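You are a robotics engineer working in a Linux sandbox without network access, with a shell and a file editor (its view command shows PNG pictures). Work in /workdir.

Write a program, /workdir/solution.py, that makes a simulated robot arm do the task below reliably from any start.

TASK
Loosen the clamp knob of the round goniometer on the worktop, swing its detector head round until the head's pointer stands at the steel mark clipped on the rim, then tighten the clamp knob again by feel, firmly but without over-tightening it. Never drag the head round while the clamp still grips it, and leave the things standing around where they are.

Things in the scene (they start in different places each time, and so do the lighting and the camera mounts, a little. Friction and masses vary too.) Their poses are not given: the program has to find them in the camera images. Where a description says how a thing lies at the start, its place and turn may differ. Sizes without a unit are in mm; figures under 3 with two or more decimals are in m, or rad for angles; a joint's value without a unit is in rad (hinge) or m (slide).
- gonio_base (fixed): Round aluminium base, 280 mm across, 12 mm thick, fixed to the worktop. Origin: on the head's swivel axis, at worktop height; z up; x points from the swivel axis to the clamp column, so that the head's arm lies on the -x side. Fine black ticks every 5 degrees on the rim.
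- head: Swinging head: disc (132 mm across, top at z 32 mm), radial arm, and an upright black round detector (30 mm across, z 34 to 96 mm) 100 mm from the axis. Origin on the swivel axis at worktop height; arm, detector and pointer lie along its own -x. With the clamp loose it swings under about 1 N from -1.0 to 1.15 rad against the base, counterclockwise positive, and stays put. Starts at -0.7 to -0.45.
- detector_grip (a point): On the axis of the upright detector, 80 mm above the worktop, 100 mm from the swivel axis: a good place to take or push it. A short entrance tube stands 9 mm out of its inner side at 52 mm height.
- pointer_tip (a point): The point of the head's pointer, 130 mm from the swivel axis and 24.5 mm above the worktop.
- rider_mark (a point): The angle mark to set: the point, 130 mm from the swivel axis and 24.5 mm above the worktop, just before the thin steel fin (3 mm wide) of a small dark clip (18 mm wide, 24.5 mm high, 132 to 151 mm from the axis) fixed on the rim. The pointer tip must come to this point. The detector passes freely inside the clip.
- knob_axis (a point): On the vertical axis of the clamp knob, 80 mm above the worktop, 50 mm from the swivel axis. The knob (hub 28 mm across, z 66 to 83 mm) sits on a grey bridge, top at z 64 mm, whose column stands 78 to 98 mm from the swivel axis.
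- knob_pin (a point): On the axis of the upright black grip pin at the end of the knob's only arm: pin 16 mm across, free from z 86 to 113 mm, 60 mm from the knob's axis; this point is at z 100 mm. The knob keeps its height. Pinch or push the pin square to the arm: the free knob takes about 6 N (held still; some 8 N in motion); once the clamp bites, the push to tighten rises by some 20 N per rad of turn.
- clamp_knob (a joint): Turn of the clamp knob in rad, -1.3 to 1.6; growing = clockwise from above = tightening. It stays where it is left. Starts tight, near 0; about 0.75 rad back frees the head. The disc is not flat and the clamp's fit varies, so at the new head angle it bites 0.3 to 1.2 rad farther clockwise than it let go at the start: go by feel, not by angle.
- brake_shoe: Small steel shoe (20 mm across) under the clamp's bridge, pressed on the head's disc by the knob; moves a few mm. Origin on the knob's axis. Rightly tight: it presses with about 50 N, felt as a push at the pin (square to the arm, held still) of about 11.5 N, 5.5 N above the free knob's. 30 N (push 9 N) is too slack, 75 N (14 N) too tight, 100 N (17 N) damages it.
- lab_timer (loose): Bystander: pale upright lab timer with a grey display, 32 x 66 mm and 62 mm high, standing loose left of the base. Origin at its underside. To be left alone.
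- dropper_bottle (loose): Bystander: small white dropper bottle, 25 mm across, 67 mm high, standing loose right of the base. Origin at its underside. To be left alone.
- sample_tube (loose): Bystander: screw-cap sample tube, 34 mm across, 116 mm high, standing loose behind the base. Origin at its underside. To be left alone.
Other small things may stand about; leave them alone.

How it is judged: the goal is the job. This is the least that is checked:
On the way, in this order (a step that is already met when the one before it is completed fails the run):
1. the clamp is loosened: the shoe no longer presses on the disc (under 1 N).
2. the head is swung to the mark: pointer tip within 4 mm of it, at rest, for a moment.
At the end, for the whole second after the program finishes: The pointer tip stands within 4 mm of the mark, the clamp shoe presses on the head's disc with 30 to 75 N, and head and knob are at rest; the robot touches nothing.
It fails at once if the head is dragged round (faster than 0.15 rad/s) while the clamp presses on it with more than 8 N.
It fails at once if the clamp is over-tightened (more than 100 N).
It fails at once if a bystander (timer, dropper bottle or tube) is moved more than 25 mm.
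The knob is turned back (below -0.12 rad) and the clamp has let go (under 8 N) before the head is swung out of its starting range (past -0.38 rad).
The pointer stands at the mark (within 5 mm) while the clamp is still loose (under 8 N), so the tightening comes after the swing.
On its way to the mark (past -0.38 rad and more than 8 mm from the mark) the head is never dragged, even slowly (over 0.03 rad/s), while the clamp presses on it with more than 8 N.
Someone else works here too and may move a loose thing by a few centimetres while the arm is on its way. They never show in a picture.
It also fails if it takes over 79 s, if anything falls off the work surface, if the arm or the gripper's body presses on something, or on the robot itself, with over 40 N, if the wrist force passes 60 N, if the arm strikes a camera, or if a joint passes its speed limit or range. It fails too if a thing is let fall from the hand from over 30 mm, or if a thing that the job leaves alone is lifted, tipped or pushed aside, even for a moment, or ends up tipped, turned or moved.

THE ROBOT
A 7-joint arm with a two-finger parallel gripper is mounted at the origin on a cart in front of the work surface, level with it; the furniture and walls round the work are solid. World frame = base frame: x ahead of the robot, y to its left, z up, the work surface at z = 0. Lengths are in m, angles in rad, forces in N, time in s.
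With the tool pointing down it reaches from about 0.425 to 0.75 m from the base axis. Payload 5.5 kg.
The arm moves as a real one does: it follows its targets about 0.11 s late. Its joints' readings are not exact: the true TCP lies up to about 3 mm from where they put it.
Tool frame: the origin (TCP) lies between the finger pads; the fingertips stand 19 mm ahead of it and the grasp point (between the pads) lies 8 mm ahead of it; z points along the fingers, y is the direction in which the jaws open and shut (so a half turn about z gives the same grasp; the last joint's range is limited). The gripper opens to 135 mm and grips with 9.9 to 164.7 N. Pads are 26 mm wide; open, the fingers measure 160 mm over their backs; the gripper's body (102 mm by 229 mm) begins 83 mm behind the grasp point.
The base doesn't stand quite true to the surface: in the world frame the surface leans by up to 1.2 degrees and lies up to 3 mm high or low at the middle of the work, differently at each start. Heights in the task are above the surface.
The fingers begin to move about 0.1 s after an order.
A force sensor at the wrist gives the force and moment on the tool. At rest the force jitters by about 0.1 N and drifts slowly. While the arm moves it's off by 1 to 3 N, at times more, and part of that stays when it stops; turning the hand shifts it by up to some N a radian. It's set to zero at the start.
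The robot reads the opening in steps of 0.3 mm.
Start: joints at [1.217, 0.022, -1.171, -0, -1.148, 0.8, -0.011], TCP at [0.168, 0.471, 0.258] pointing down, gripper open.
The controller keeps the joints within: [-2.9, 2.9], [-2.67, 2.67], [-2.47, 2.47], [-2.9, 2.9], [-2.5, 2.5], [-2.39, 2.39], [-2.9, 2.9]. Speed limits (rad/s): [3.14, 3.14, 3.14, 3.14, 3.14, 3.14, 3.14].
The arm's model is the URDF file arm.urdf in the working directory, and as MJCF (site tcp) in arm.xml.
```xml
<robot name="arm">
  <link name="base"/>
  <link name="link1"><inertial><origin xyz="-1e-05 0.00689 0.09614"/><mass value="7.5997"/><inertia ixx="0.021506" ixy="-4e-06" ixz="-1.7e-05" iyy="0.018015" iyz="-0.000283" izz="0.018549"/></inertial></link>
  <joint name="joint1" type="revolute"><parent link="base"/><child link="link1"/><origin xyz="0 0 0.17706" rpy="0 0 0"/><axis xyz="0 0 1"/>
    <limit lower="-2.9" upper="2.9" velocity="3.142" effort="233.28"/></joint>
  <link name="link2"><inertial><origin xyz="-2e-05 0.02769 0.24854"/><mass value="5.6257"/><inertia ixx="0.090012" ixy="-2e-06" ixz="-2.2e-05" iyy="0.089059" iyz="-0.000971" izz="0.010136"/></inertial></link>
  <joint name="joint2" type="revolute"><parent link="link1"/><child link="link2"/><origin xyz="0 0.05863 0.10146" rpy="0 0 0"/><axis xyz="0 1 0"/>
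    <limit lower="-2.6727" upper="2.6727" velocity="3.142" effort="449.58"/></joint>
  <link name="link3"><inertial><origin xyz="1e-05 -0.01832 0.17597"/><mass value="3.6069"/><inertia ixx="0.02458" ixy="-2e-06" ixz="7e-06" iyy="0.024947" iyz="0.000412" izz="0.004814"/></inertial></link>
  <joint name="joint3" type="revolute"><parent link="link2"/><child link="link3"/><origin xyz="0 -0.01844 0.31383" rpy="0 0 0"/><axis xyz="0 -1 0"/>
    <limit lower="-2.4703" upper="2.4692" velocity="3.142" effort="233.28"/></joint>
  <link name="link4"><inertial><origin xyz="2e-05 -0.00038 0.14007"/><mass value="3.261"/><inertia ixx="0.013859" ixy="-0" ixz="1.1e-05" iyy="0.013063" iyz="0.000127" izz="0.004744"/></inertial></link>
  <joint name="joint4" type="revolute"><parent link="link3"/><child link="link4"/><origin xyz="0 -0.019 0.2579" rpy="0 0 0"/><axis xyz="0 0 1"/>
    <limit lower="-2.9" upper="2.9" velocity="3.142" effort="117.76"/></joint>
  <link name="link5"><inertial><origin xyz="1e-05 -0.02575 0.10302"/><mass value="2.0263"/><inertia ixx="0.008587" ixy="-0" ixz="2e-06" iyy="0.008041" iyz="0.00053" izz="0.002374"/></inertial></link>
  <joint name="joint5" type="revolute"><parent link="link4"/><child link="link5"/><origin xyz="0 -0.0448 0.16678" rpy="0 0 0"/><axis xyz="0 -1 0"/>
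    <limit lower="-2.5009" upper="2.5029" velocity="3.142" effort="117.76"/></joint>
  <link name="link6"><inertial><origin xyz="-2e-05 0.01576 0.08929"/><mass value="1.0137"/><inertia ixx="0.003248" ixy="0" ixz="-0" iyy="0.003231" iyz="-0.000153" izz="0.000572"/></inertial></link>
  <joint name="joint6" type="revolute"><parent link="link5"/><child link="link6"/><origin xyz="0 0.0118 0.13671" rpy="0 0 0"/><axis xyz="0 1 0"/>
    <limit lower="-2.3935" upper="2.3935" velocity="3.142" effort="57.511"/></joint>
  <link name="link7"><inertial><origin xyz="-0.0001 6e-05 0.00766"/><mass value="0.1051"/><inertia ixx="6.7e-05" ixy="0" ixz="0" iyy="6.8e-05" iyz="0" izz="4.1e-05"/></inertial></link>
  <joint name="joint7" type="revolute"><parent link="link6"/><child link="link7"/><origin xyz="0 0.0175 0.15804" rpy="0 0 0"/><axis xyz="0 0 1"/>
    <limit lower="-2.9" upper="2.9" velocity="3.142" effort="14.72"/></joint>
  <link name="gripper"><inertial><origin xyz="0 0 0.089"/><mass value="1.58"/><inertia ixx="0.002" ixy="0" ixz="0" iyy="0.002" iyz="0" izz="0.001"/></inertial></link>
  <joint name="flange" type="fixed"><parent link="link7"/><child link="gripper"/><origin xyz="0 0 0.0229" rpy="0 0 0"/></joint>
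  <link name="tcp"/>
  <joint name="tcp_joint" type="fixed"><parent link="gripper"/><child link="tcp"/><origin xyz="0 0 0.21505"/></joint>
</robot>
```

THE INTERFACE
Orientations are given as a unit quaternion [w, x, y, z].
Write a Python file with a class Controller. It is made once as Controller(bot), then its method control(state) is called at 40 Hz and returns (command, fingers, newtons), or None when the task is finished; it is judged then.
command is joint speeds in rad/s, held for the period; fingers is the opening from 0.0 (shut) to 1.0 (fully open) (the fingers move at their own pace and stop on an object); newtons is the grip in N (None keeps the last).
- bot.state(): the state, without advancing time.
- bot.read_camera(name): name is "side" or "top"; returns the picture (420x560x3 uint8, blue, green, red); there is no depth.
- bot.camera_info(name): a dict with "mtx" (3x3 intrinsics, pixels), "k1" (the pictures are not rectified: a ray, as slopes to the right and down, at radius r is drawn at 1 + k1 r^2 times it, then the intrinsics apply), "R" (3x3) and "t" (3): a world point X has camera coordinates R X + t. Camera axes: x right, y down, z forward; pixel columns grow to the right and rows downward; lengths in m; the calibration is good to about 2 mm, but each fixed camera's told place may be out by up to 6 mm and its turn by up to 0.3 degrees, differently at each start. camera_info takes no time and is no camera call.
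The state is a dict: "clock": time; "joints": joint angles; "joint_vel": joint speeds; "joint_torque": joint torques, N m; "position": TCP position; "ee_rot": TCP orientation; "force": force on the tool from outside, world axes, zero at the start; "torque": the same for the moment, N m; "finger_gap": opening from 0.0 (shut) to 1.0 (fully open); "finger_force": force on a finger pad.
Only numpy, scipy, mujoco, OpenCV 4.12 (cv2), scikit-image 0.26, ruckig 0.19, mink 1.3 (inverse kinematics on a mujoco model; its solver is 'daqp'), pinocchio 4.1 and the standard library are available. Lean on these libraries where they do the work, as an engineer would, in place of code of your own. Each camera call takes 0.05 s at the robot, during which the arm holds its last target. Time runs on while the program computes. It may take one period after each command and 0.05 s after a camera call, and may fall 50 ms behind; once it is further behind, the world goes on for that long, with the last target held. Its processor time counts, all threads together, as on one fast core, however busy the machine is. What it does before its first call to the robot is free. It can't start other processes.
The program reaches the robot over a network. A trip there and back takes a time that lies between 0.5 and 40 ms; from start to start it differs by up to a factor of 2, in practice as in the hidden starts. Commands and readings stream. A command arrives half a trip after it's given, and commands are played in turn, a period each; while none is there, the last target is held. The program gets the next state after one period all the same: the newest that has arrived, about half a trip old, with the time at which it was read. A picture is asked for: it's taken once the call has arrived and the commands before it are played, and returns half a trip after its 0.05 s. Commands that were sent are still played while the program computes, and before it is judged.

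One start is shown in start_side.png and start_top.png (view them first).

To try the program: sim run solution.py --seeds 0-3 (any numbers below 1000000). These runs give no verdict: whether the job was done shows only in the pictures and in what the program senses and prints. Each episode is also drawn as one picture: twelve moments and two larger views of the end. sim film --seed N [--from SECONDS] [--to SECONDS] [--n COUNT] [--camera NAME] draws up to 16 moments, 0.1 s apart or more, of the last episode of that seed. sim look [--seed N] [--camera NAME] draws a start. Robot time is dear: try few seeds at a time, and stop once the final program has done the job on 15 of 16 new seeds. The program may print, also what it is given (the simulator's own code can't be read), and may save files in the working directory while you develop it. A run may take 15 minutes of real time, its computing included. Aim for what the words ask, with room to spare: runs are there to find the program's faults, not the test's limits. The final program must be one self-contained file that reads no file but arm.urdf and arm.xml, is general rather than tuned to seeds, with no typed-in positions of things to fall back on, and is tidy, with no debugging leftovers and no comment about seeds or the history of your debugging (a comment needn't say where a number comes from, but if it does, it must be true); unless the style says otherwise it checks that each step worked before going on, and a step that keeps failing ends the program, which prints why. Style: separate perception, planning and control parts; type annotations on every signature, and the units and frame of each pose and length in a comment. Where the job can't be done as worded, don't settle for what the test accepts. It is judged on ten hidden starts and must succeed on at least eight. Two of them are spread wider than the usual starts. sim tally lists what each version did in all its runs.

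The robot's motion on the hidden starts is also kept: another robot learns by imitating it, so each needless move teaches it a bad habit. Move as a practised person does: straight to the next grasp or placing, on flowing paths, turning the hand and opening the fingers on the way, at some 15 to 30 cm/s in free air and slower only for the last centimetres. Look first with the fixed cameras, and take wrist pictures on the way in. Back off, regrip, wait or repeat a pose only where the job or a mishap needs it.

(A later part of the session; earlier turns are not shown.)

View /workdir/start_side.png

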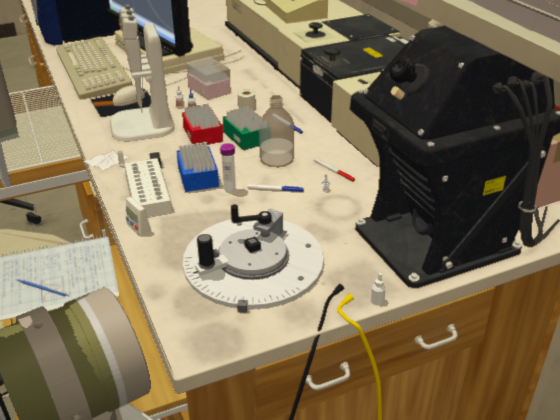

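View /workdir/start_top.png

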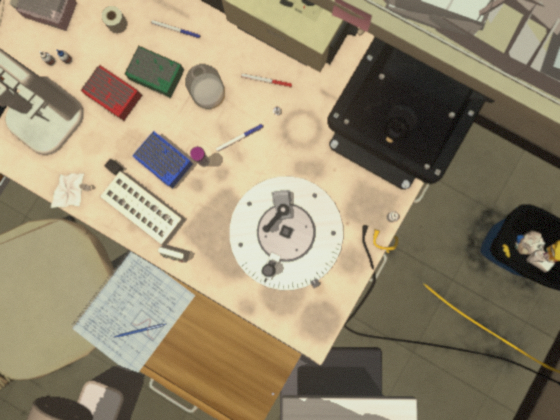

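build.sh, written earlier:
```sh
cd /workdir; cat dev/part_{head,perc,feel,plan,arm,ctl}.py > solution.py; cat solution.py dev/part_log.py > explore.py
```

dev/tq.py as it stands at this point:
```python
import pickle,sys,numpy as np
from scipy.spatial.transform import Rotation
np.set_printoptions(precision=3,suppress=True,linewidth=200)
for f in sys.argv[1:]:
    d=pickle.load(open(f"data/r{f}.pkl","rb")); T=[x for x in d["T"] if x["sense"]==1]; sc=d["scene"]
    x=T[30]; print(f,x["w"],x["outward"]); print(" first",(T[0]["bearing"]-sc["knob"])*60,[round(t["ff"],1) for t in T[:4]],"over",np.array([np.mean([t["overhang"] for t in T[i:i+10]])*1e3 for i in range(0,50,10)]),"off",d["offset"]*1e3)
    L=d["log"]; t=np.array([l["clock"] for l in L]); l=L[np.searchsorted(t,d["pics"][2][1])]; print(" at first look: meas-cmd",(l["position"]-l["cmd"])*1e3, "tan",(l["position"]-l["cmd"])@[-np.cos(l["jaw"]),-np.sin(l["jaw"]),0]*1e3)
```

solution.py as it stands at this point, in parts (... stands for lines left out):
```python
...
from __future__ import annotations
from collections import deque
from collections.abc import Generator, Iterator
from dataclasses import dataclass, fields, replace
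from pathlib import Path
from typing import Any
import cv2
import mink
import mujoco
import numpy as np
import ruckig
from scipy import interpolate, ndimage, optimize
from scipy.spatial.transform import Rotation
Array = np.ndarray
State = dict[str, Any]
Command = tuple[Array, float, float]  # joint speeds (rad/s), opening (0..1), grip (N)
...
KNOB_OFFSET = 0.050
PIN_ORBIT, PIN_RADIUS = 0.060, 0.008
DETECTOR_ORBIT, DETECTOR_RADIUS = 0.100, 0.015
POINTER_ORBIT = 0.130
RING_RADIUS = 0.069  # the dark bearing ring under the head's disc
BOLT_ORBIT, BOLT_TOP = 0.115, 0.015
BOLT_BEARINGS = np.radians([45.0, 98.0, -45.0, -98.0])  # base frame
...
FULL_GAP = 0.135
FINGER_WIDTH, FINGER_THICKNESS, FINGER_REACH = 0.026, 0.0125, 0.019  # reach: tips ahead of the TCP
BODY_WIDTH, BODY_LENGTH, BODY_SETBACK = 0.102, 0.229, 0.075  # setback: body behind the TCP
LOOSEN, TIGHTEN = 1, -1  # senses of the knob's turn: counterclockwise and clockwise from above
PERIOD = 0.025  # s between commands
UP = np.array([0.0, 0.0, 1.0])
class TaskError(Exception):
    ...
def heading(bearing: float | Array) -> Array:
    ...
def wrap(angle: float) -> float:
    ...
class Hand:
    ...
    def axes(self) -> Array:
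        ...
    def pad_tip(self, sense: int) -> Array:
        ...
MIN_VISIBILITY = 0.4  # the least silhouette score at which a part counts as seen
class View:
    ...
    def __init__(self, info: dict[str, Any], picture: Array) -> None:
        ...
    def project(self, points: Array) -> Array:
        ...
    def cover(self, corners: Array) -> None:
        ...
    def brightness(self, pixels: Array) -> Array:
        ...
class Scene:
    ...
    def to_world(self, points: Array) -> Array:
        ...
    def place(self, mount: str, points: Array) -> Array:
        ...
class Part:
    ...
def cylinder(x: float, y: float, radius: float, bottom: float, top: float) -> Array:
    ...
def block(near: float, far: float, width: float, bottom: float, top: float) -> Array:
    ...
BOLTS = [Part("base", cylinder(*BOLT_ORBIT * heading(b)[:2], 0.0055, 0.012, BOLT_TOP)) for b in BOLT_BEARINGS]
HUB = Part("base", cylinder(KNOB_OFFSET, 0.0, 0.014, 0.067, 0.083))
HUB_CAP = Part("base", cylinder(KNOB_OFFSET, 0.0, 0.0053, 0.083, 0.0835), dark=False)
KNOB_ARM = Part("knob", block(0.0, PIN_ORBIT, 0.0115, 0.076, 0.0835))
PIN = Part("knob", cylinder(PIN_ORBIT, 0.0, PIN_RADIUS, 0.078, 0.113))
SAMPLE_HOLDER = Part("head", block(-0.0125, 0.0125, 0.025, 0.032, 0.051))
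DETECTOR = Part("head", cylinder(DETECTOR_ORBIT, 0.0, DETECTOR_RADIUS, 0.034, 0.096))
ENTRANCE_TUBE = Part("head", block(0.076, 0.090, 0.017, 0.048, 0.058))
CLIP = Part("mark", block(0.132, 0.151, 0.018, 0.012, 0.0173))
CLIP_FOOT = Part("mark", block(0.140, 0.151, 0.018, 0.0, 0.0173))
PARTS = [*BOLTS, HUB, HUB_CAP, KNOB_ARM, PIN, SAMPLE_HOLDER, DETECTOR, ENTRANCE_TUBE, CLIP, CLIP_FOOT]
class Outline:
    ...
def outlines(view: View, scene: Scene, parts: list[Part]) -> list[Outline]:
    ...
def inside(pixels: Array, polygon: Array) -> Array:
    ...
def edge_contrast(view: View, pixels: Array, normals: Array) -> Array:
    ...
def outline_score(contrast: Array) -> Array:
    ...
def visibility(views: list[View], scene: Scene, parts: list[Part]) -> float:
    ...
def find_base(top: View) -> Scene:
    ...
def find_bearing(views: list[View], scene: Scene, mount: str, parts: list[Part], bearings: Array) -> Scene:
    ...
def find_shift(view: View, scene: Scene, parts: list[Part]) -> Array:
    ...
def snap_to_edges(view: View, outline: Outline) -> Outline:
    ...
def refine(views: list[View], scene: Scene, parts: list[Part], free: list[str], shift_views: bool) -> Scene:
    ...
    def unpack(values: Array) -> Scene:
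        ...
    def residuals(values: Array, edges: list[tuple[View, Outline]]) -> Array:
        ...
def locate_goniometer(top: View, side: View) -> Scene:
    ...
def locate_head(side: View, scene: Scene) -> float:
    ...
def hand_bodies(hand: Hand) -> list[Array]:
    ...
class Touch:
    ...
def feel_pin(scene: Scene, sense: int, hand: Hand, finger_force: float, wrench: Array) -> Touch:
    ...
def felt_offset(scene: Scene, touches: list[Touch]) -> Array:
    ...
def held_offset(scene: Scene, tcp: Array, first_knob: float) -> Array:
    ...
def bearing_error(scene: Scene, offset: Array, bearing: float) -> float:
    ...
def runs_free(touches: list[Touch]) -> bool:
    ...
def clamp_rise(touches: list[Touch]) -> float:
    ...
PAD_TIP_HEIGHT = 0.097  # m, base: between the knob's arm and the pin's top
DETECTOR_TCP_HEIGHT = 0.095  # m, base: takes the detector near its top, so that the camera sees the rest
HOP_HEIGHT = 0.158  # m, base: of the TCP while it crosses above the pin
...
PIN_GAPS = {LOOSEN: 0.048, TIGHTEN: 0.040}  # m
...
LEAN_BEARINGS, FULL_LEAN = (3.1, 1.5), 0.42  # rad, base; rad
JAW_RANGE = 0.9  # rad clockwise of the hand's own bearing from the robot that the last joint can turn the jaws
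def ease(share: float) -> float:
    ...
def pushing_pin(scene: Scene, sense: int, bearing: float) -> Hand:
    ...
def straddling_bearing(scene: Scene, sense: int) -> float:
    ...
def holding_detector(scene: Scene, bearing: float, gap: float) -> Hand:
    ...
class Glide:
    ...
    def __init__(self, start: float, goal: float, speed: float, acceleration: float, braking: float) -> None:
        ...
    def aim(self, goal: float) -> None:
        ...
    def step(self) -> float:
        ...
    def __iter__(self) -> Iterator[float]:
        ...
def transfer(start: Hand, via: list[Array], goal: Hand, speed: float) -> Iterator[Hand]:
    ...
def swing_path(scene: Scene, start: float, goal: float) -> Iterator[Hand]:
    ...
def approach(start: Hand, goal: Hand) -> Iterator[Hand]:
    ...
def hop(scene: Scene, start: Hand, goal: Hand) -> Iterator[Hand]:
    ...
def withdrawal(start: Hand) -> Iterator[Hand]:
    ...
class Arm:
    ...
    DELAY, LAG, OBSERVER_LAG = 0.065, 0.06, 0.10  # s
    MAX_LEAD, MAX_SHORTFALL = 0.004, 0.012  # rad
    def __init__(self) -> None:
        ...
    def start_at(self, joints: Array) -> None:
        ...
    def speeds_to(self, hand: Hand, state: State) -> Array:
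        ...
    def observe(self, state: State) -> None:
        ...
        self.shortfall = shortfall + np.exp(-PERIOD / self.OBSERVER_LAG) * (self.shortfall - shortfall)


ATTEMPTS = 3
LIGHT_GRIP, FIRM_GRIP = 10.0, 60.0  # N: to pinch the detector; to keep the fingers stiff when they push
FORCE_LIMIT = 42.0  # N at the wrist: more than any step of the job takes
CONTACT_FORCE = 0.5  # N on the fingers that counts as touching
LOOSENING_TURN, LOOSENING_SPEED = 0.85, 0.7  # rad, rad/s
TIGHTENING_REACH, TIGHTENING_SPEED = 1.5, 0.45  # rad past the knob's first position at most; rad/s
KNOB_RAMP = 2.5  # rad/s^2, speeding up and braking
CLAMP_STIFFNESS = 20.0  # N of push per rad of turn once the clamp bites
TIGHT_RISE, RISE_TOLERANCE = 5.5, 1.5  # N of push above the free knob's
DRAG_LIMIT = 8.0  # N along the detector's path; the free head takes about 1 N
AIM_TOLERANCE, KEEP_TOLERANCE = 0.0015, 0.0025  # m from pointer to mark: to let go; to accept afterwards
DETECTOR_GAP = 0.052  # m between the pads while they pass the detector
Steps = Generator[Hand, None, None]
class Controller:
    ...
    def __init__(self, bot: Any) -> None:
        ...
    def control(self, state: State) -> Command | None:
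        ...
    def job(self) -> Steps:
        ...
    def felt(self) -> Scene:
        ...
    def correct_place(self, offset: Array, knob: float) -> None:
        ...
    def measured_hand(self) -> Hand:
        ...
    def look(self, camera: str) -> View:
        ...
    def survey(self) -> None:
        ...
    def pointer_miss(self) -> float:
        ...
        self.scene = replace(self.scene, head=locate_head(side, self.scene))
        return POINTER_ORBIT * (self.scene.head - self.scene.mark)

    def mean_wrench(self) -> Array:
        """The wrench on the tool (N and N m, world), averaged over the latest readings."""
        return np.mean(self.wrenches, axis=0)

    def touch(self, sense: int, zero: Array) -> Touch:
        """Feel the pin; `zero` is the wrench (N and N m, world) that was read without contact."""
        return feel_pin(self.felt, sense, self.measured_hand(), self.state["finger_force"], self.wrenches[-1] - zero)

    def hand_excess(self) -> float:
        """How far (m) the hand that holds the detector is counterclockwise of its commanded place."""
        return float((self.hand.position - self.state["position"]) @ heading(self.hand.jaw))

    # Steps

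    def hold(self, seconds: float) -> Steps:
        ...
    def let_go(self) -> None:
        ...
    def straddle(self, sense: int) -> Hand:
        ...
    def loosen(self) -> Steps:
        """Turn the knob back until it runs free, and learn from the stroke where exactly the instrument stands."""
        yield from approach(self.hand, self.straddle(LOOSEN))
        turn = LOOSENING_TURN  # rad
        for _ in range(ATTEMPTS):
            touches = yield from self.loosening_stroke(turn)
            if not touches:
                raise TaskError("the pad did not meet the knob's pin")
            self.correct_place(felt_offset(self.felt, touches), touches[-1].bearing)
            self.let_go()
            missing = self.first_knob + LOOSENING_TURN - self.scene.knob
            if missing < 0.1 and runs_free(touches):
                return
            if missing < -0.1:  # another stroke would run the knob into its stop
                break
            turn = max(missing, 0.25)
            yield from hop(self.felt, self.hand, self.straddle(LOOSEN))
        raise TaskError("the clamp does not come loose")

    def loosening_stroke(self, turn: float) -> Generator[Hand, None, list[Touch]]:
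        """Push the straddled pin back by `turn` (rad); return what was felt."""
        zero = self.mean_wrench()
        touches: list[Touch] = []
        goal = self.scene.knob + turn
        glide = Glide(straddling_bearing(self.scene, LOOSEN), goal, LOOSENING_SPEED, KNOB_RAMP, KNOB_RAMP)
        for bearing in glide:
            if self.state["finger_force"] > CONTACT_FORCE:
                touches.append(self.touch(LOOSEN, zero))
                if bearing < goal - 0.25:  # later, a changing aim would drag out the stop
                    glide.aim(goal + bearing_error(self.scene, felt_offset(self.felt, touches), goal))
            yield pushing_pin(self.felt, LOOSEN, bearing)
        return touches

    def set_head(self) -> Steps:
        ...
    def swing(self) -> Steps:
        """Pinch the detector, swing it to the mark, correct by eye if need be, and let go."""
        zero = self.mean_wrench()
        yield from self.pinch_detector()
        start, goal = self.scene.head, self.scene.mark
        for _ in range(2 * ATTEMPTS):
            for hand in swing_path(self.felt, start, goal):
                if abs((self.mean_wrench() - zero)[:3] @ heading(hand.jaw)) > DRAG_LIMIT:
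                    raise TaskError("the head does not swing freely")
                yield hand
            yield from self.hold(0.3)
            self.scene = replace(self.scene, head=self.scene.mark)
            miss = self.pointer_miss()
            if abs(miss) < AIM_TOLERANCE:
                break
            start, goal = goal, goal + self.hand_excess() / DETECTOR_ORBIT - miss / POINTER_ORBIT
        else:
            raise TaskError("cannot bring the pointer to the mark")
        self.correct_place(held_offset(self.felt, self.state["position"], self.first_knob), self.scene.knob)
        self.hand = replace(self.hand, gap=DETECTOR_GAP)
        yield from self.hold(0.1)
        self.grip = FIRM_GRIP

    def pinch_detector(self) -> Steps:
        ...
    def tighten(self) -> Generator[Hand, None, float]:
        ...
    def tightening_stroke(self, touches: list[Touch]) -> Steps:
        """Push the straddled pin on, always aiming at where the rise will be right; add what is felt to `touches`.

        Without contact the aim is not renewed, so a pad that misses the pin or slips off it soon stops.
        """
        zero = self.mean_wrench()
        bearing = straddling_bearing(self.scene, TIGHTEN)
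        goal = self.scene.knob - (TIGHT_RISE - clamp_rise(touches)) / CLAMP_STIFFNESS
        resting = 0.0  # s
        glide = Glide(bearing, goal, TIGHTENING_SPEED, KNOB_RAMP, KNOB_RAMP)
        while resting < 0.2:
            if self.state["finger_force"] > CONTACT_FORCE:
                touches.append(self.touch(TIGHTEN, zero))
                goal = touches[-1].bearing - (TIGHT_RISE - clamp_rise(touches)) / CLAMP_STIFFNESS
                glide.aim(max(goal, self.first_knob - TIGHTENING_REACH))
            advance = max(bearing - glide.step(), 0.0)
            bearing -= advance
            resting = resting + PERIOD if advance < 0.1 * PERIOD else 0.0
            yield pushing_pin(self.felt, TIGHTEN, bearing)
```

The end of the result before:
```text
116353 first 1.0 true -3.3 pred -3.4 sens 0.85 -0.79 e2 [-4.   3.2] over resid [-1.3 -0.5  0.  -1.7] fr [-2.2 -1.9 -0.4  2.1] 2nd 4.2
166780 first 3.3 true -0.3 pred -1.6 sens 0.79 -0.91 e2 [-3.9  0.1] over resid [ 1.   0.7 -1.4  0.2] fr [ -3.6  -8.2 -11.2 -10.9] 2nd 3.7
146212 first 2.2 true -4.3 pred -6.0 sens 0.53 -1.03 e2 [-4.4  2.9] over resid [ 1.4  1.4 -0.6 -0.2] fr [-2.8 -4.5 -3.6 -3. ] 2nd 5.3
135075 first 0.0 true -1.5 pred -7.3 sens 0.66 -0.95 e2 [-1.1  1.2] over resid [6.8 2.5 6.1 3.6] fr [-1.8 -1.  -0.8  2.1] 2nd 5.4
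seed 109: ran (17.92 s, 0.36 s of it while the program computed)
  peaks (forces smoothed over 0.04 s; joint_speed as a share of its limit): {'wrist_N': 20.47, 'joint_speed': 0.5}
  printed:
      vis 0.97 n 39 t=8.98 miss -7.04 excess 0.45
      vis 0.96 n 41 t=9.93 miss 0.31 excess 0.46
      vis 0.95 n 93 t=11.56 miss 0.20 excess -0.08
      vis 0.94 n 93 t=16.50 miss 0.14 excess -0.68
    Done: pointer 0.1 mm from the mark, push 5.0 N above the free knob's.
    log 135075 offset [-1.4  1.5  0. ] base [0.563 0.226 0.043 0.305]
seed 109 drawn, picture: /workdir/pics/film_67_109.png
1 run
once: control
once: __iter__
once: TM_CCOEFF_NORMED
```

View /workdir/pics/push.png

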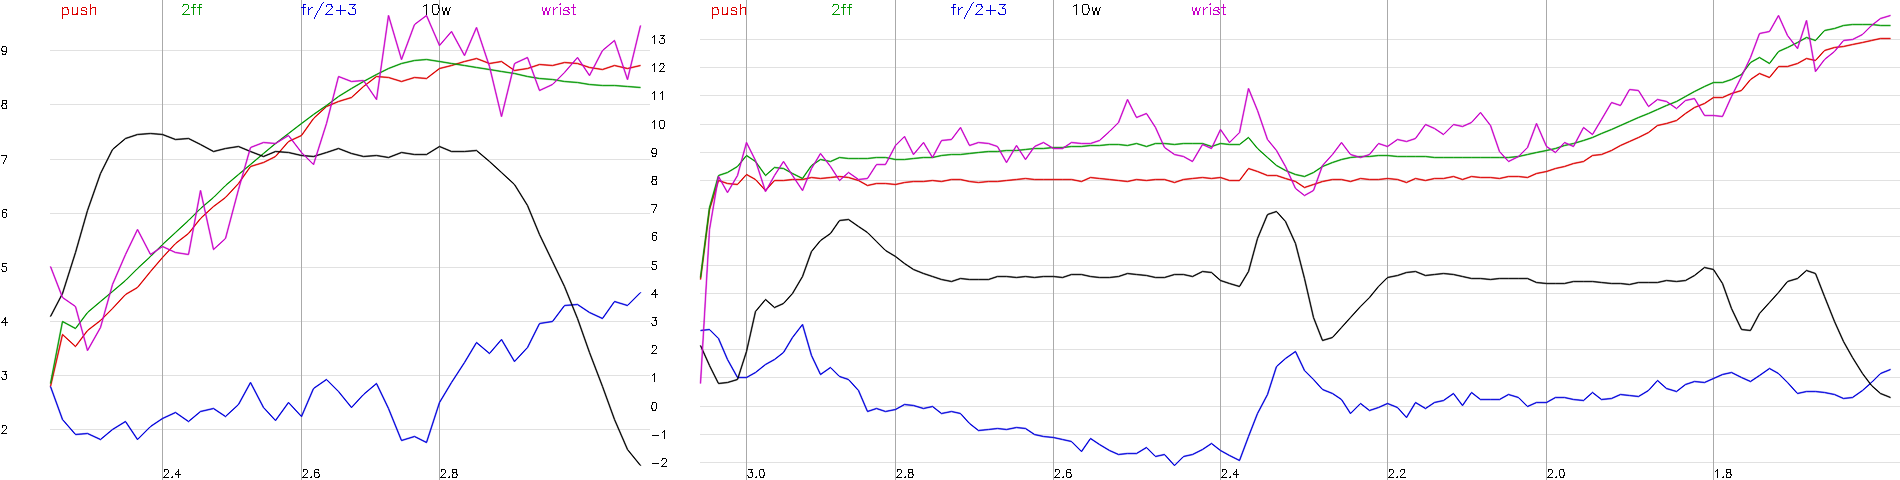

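```bash
cd /workdir; cat > dev/zero.py <<'E'
import sys,pickle; sys.path.insert(0,"."); from solution import *
np.set_printoptions(precision=1,suppress=True,linewidth=200); Y=[]
for f in sys.argv[1:]:
    d=pickle.load(open(f"data/r{f}.pkl","rb")); sc=Scene(**d["scene"]); L=d["log"]; t=np.array([l["clock"] for l in L]); W=np.array([np.r_[l["force"],l["torque"]] for l in L])
    def H(l):
        x,y,_=Rotation.from_quat(l["ee_rot"],scalar_first=True).as_matrix().T
        return Hand(l["position"],np.pi/2+wrap(np.arctan2(x[1],x[0])-np.pi),l["finger_gap"]*.135,np.arcsin(y[2]))
    I=[i for i,l in enumerate(L) if l["tag"]=="loosen"]; C=[i for i in I if L[i]["finger_force"]>.5]
    tm=heading(sc.yaw+sc.mark+np.pi/2); n,c,p,inf=d["pics"][2]; l=L[np.argmin(abs(t-c))]; v=View(inf,p); v.shift=d["shift"]
    for b in hand_bodies(Hand(l["position"]-d["offset"],l["jaw"],.03)): v.cover(b)
    e=(l["position"]-holding_detector(sc,locate_head(v,replace(sc,head=sc.mark)),0).position)@tm
    Z=[W[I[0]-5:I[0]+1].mean(0),W[C[0]-7:C[0]-1].mean(0),W[I[0]:C[0]-1].mean(0)]
    r=[(felt_offset(sc,[feel_pin(sc,1,H(L[i]),L[i]["finger_force"],W[i]-z) for i in C])@tm-e)*1e3 for z in Z]; Y.append(r); print(f,np.array(r),C[0]-I[0])
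print(np.mean(Y,0),np.std(Y,0))
E
python3 dev/zero.py 164059 149941 149428 128517 191400 149324 169190 195119 116353 166780 146212 135075
```

```text
164059 [-0.3 -0.6  0.2] 33
149941 [-1.6 -2.8 -2. ] 31
149428 [-1.7  0.6 -0.7] 31
128517 [-0.8 -3.6 -0.9] 29
191400 [1.2 2.6 2.3] 29
149324 [-0.4 -1.9 -0.9] 34
169190 [0.3 2.3 2.6] 26
195119 [3.1 0.8 1.7] 31
116353 [-0.1 -1.6 -0.5] 30
166780 [-1.4 -0.5 -0.8] 32
146212 [-1.7 -3.5 -1.2] 31
135075 [-5.8 -0.4 -1.9] 29
[-0.8 -0.7 -0.2] [2.  2.  1.5]
```

```bash
cd /workdir; python3 - <<'E'
def sub(f,*prs):
    p=open(f).read()
    for a,b in prs:
        assert a in p,(f,a); p=p.replace(a,b)
    open(f,"w").write(p)
p=open("dev/part_ctl.py").read(); a=p.index("    def touch("); b=p.index("    def hand_excess")
sub("dev/part_ctl.py",(p[a:b],'''    def feel(self, sense: int, touches: list[Touch], idle: list[Array]) -> bool:
        """Whether the pad is on the pin. If so, adds to `touches`; if not, to the `idle` wrenches that give the zero."""
        if self.state["finger_force"] < CONTACT_FORCE:
            idle.append(self.wrenches[-2])  # the very latest may already hold the start of a contact
            return False
        wrench = self.wrenches[-1] - np.mean(idle, axis=0)
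        touches.append(feel_pin(self.felt, sense, self.measured_hand(), self.state["finger_force"], wrench))
        return True

'''),("If so, adds to `touches`; if not, to the `idle` wrenches that give the zero.","If so, adds to `touches`; if not, to `idle`, the wrist's zero readings."),
('''        zero = self.mean_wrench()
        touches: list[Touch] = []
''','''        idle = [self.mean_wrench()]
        touches: list[Touch] = []
'''),('''            if self.state["finger_force"] > CONTACT_FORCE:
                touches.append(self.touch(LOOSEN, zero))
                if bearing < goal - 0.25:  # later, a changing aim would drag out the stop
                    glide.aim(''','''            # Near the end the aim is left alone, since changing it would drag out the stop.
            if self.feel(LOOSEN, touches, idle) and bearing < goal - 0.25:
                glide.aim('''),('''        zero = self.mean_wrench()
        bearing = straddling''','''        idle = [self.mean_wrench()]
        bearing = straddling'''),('''            if self.state["finger_force"] > CONTACT_FORCE:
                touches.append(self.touch(TIGHTEN, zero))
''','''            if self.feel(TIGHTEN, touches, idle):
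'''),("0.85, 0.7  # rad","0.9, 0.7  # rad"),("if missing < 0.1 and","if missing < 0.15 and"),("missing < -0.1:","missing < -0.08:"))
E
bash dev/build.sh; awk 'length>120{print FILENAME": "FNR": "length}' solution.py; sim run solution.py --seeds 2000-2003
```

```text
seed 2000: ran (18.85 s, 0.22 s of it while the program computed)
  peaks (forces smoothed over 0.04 s; joint_speed as a share of its limit): {'wrist_N': 20.59, 'joint_speed': 0.47}
  printed:
    Done: pointer 0.2 mm from the mark, push 5.3 N above the free knob's.
seed 2001: ran (18.62 s, 0.22 s of it while the program computed)
  peaks (forces smoothed over 0.04 s; joint_speed as a share of its limit): {'wrist_N': 17.88, 'joint_speed': 0.49}
  printed:
    Done: pointer 0.5 mm from the mark, push 5.0 N above the free knob's.
seed 2002: ran (17.67 s, 0.22 s of it while the program computed)
  peaks (forces smoothed over 0.04 s; joint_speed as a share of its limit): {'wrist_N': 20.42, 'joint_speed': 0.55}
  printed:
    Done: pointer 1.4 mm from the mark, push 5.3 N above the free knob's.
seed 2003: ran (16.92 s, 0.23 s of it while the program computed)
  peaks (forces smoothed over 0.04 s; joint_speed as a share of its limit): {'wrist_N': 21.73, 'joint_speed': 0.46}
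  printed:
    Done: pointer 0.1 mm from the mark, push 5.0 N above the free knob's.
seed 2000 drawn, picture: /workdir/pics/film_71_2000.png
seed 2001 drawn, picture: /workdir/pics/film_71_2001.png
seed 2002 drawn, picture: /workdir/pics/film_71_2002.png
seed 2003 drawn, picture: /workdir/pics/film_71_2003.png
4 run
```

View /workdir/pics/film_71_2000.png

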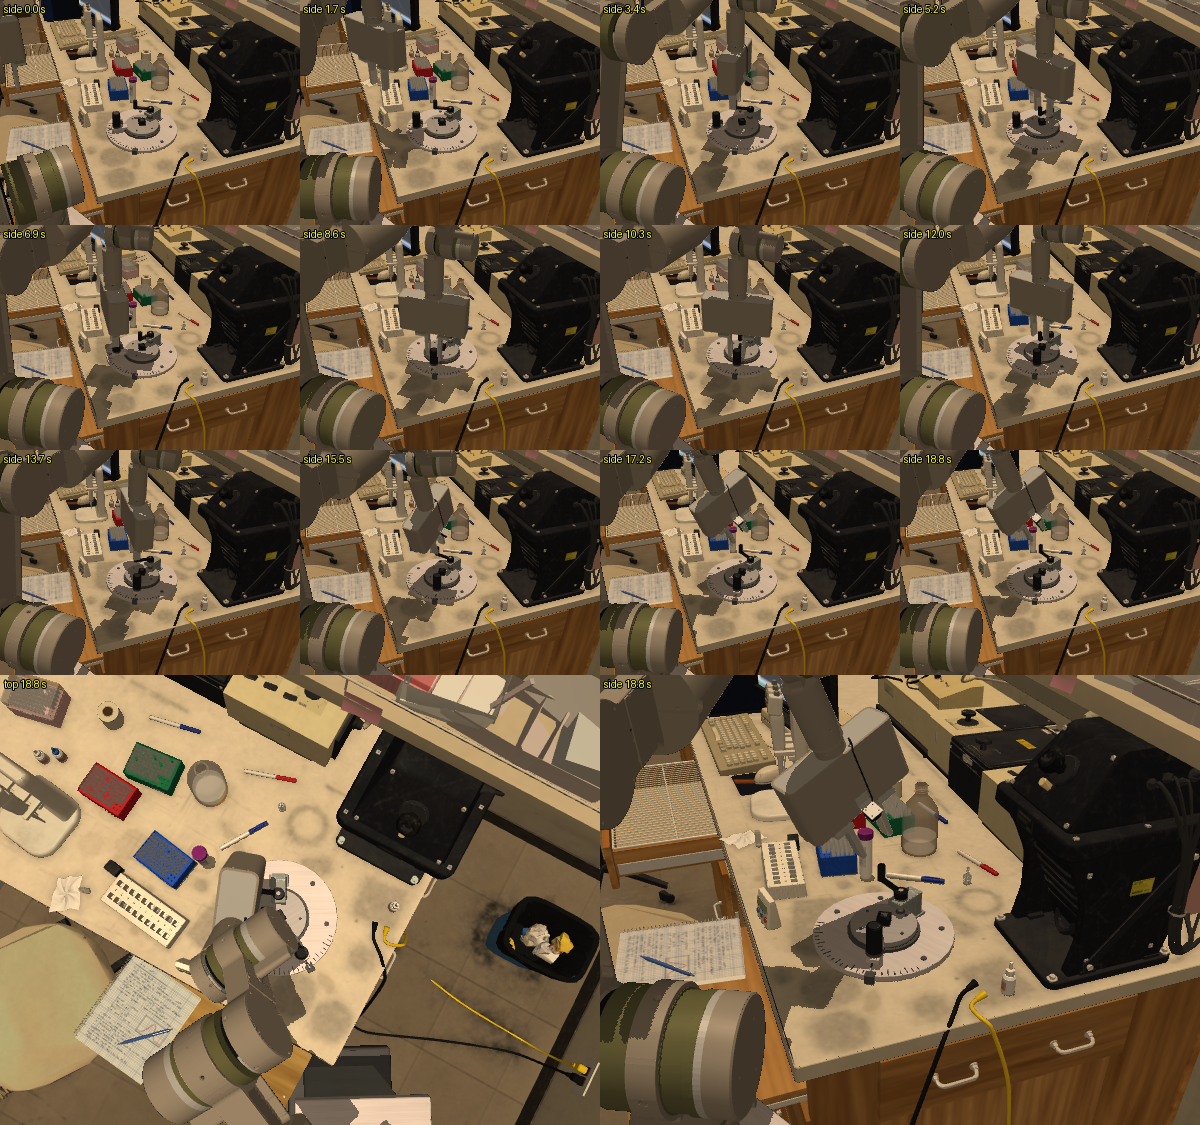

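```bash
cd /workdir; sim run solution.py --seeds 2004-2015 | grep -v -e drawn -e printed | sed 's/(forces smoothed.*limit)//'; sim tally | tail -8
python3 - <<'E'
import cv2,glob,numpy as np
o=[]
for s in range(2000,2016):
    im=cv2.imread(sorted(glob.glob(f"/workdir/pics/film_*_{s}.png"))[-1]); c=cv2.resize(im[850:1020,790:1010],None,fx=2.2,fy=2.2,interpolation=cv2.INTER_CUBIC); cv2.putText(c,str(s),(4,16),0,.6,(0,0,255),2); o.append(c)
cv2.imwrite("/workdir/pics/ends.png",np.vstack([np.hstack(o[i:i+4]) for i in range(0,16,4)]))
E
```

View /workdir/pics/ends.png

```text
seed 2004: ran (18.63 s, 0.22 s of it while the program computed)
  peaks : {'wrist_N': 20.27, 'joint_speed': 0.49}
    Done: pointer 0.8 mm from the mark, push 5.3 N above the free knob's.
seed 2005: ran (17.62 s, 0.21 s of it while the program computed)
  peaks : {'wrist_N': 22.11, 'joint_speed': 0.4}
    Done: pointer 0.0 mm from the mark, push 5.5 N above the free knob's.
seed 2006: ran (16.44 s, 0.22 s of it while the program computed)
  peaks : {'wrist_N': 19.77, 'joint_speed': 0.51}
    Done: pointer 0.9 mm from the mark, push 5.3 N above the free knob's.
seed 2007: ran (16.86 s, 0.22 s of it while the program computed)
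  peaks : {'wrist_N': 22.02, 'joint_speed': 0.46}
    Done: pointer 0.1 mm from the mark, push 5.3 N above the free knob's.
seed 2008: ran (18.61 s, 0.2 s of it while the program computed)
  peaks : {'wrist_N': 20.44, 'joint_speed': 0.38}
    Done: pointer 1.7 mm from the mark, push 5.4 N above the free knob's.
seed 2009: ran (19.88 s, 0.19 s of it while the program computed)
  peaks : {'wrist_N': 20.45, 'joint_speed': 0.44}
    Done: pointer 0.4 mm from the mark, push 5.3 N above the free knob's.
seed 2010: ran (17.33 s, 0.22 s of it while the program computed)
  peaks : {'wrist_N': 22.28, 'joint_speed': 0.53}
    Done: pointer 0.4 mm from the mark, push 5.2 N above the free knob's.
seed 2011: ran (17.76 s, 0.21 s of it while the program computed)
  peaks : {'wrist_N': 19.05, 'joint_speed': 0.46}
    Done: pointer 0.6 mm from the mark, push 5.3 N above the free knob's.
seed 2012: ran (17.77 s, 0.23 s of it while the program computed)
  peaks : {'wrist_N': 19.04, 'joint_speed': 0.5}
    Done: pointer 0.6 mm from the mark, push 5.5 N above the free knob's.
seed 2013: ran (17.72 s, 0.2 s of it while the program computed)
  peaks : {'wrist_N': 20.2, 'joint_speed': 0.44}
    Done: pointer 0.7 mm from the mark, push 5.3 N above the free knob's.
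seed 2014: ran (18.8 s, 0.21 s of it while the program computed)
  peaks : {'wrist_N': 19.52, 'joint_speed': 0.52}
    Done: pointer 0.1 mm from the mark, push 5.2 N above the free knob's.
seed 2015: ran (19.83 s, 0.23 s of it while the program computed)
  peaks : {'wrist_N': 19.16, 'joint_speed': 0.56}
    Done: pointer 0.8 mm from the mark, push 5.2 N above the free knob's.
12 run
version 8, dev/probe.py: 28 runs, on seeds 100-127; peak wrist force 0 N, highest fall 0 mm, largest shift of a thing to be left alone 0 mm
version 9, explore.py: 6 runs, on seeds 100-105; peak wrist force 22 N, highest fall 0 mm, largest shift of a thing to be left alone 0 mm
version 10, t_skew.py: 1 runs, on seeds 101; peak wrist force 20 N, highest fall 0 mm, largest shift of a thing to be left alone 0 mm
version 11, t_off.py: 1 runs, on seeds 100; peak wrist force 61 N, highest fall 0 mm, largest shift of a thing to be left alone 0 mm
version 12, t_off.py: 1 runs, on seeds 100; peak wrist force 22 N, highest fall 0 mm, largest shift of a thing to be left alone 0 mm
version 13, explore.py: 4 runs, on seeds 106-109; peak wrist force 22 N, highest fall 0 mm, largest shift of a thing to be left alone 0 mm
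version 14, explore.py: 1 runs, on seeds 109; peak wrist force 20 N, highest fall 0 mm, largest shift of a thing to be left alone 0 mm
version 15, solution.py as it stands: 16 runs, on seeds 2000-2015; peak wrist force 22 N, highest fall 0 mm, largest shift of a thing to be left alone 0 mm
```

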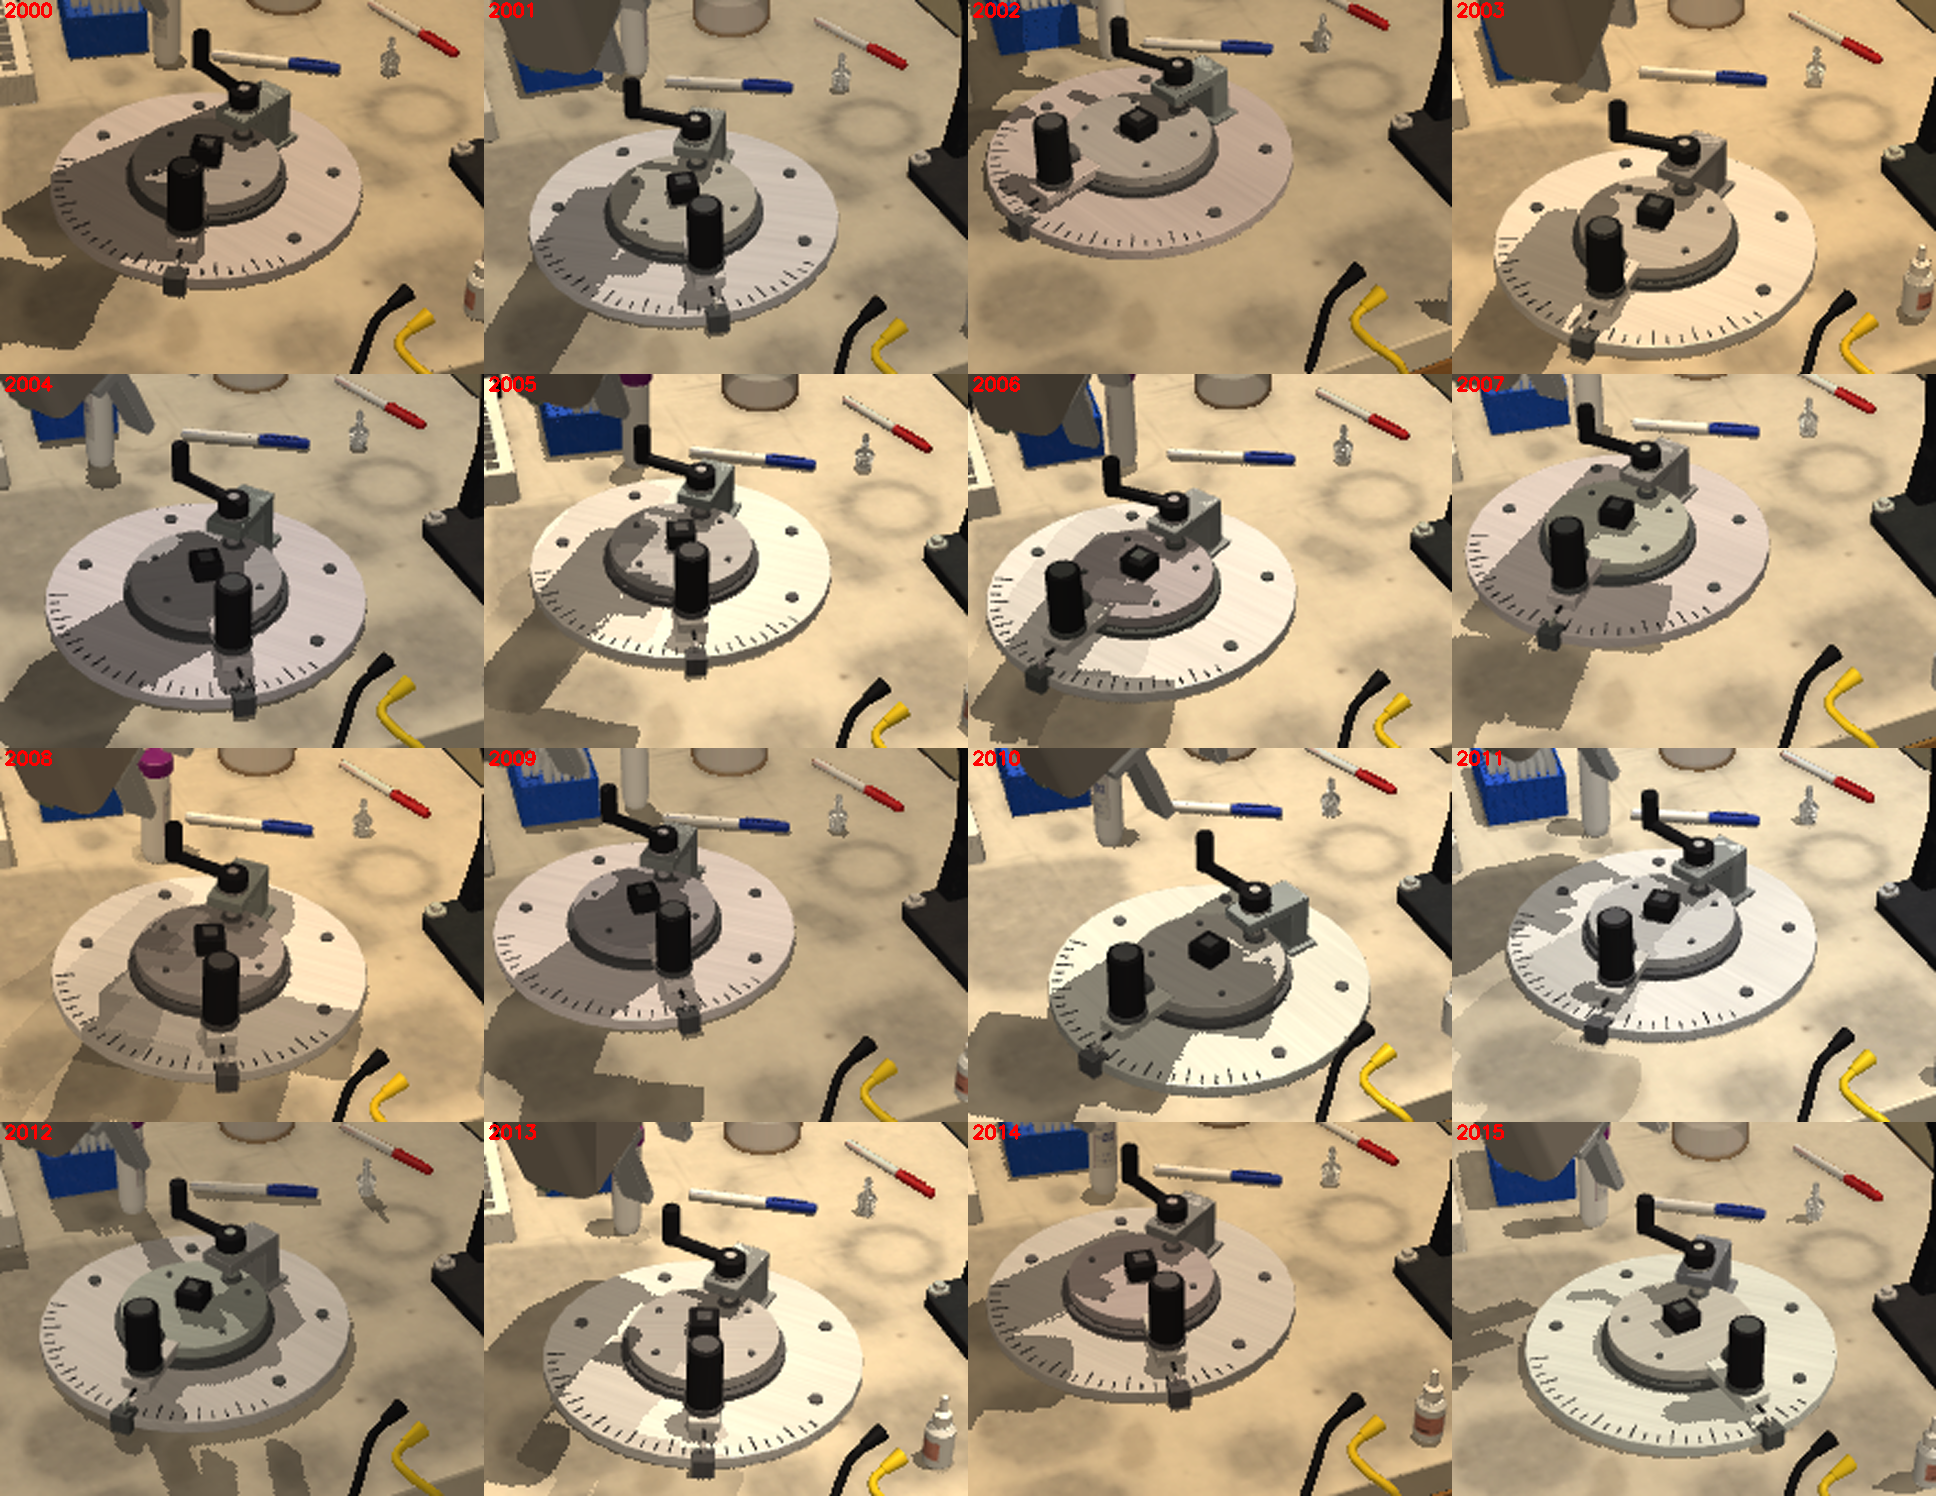

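```bash
cd /workdir; rm -rf explore.py __pycache__ dev/__pycache__; grep -n -i -E "seed|debug|pickle|todo" solution.py; wc -l solution.py; sim tally | tail -1
```

```text
822 solution.py
version 15, solution.py as it stands: 16 runs, on seeds 2000-2015; peak wrist force 22 N, highest fall 0 mm, largest shift of a thing to be left alone 0 mm
```

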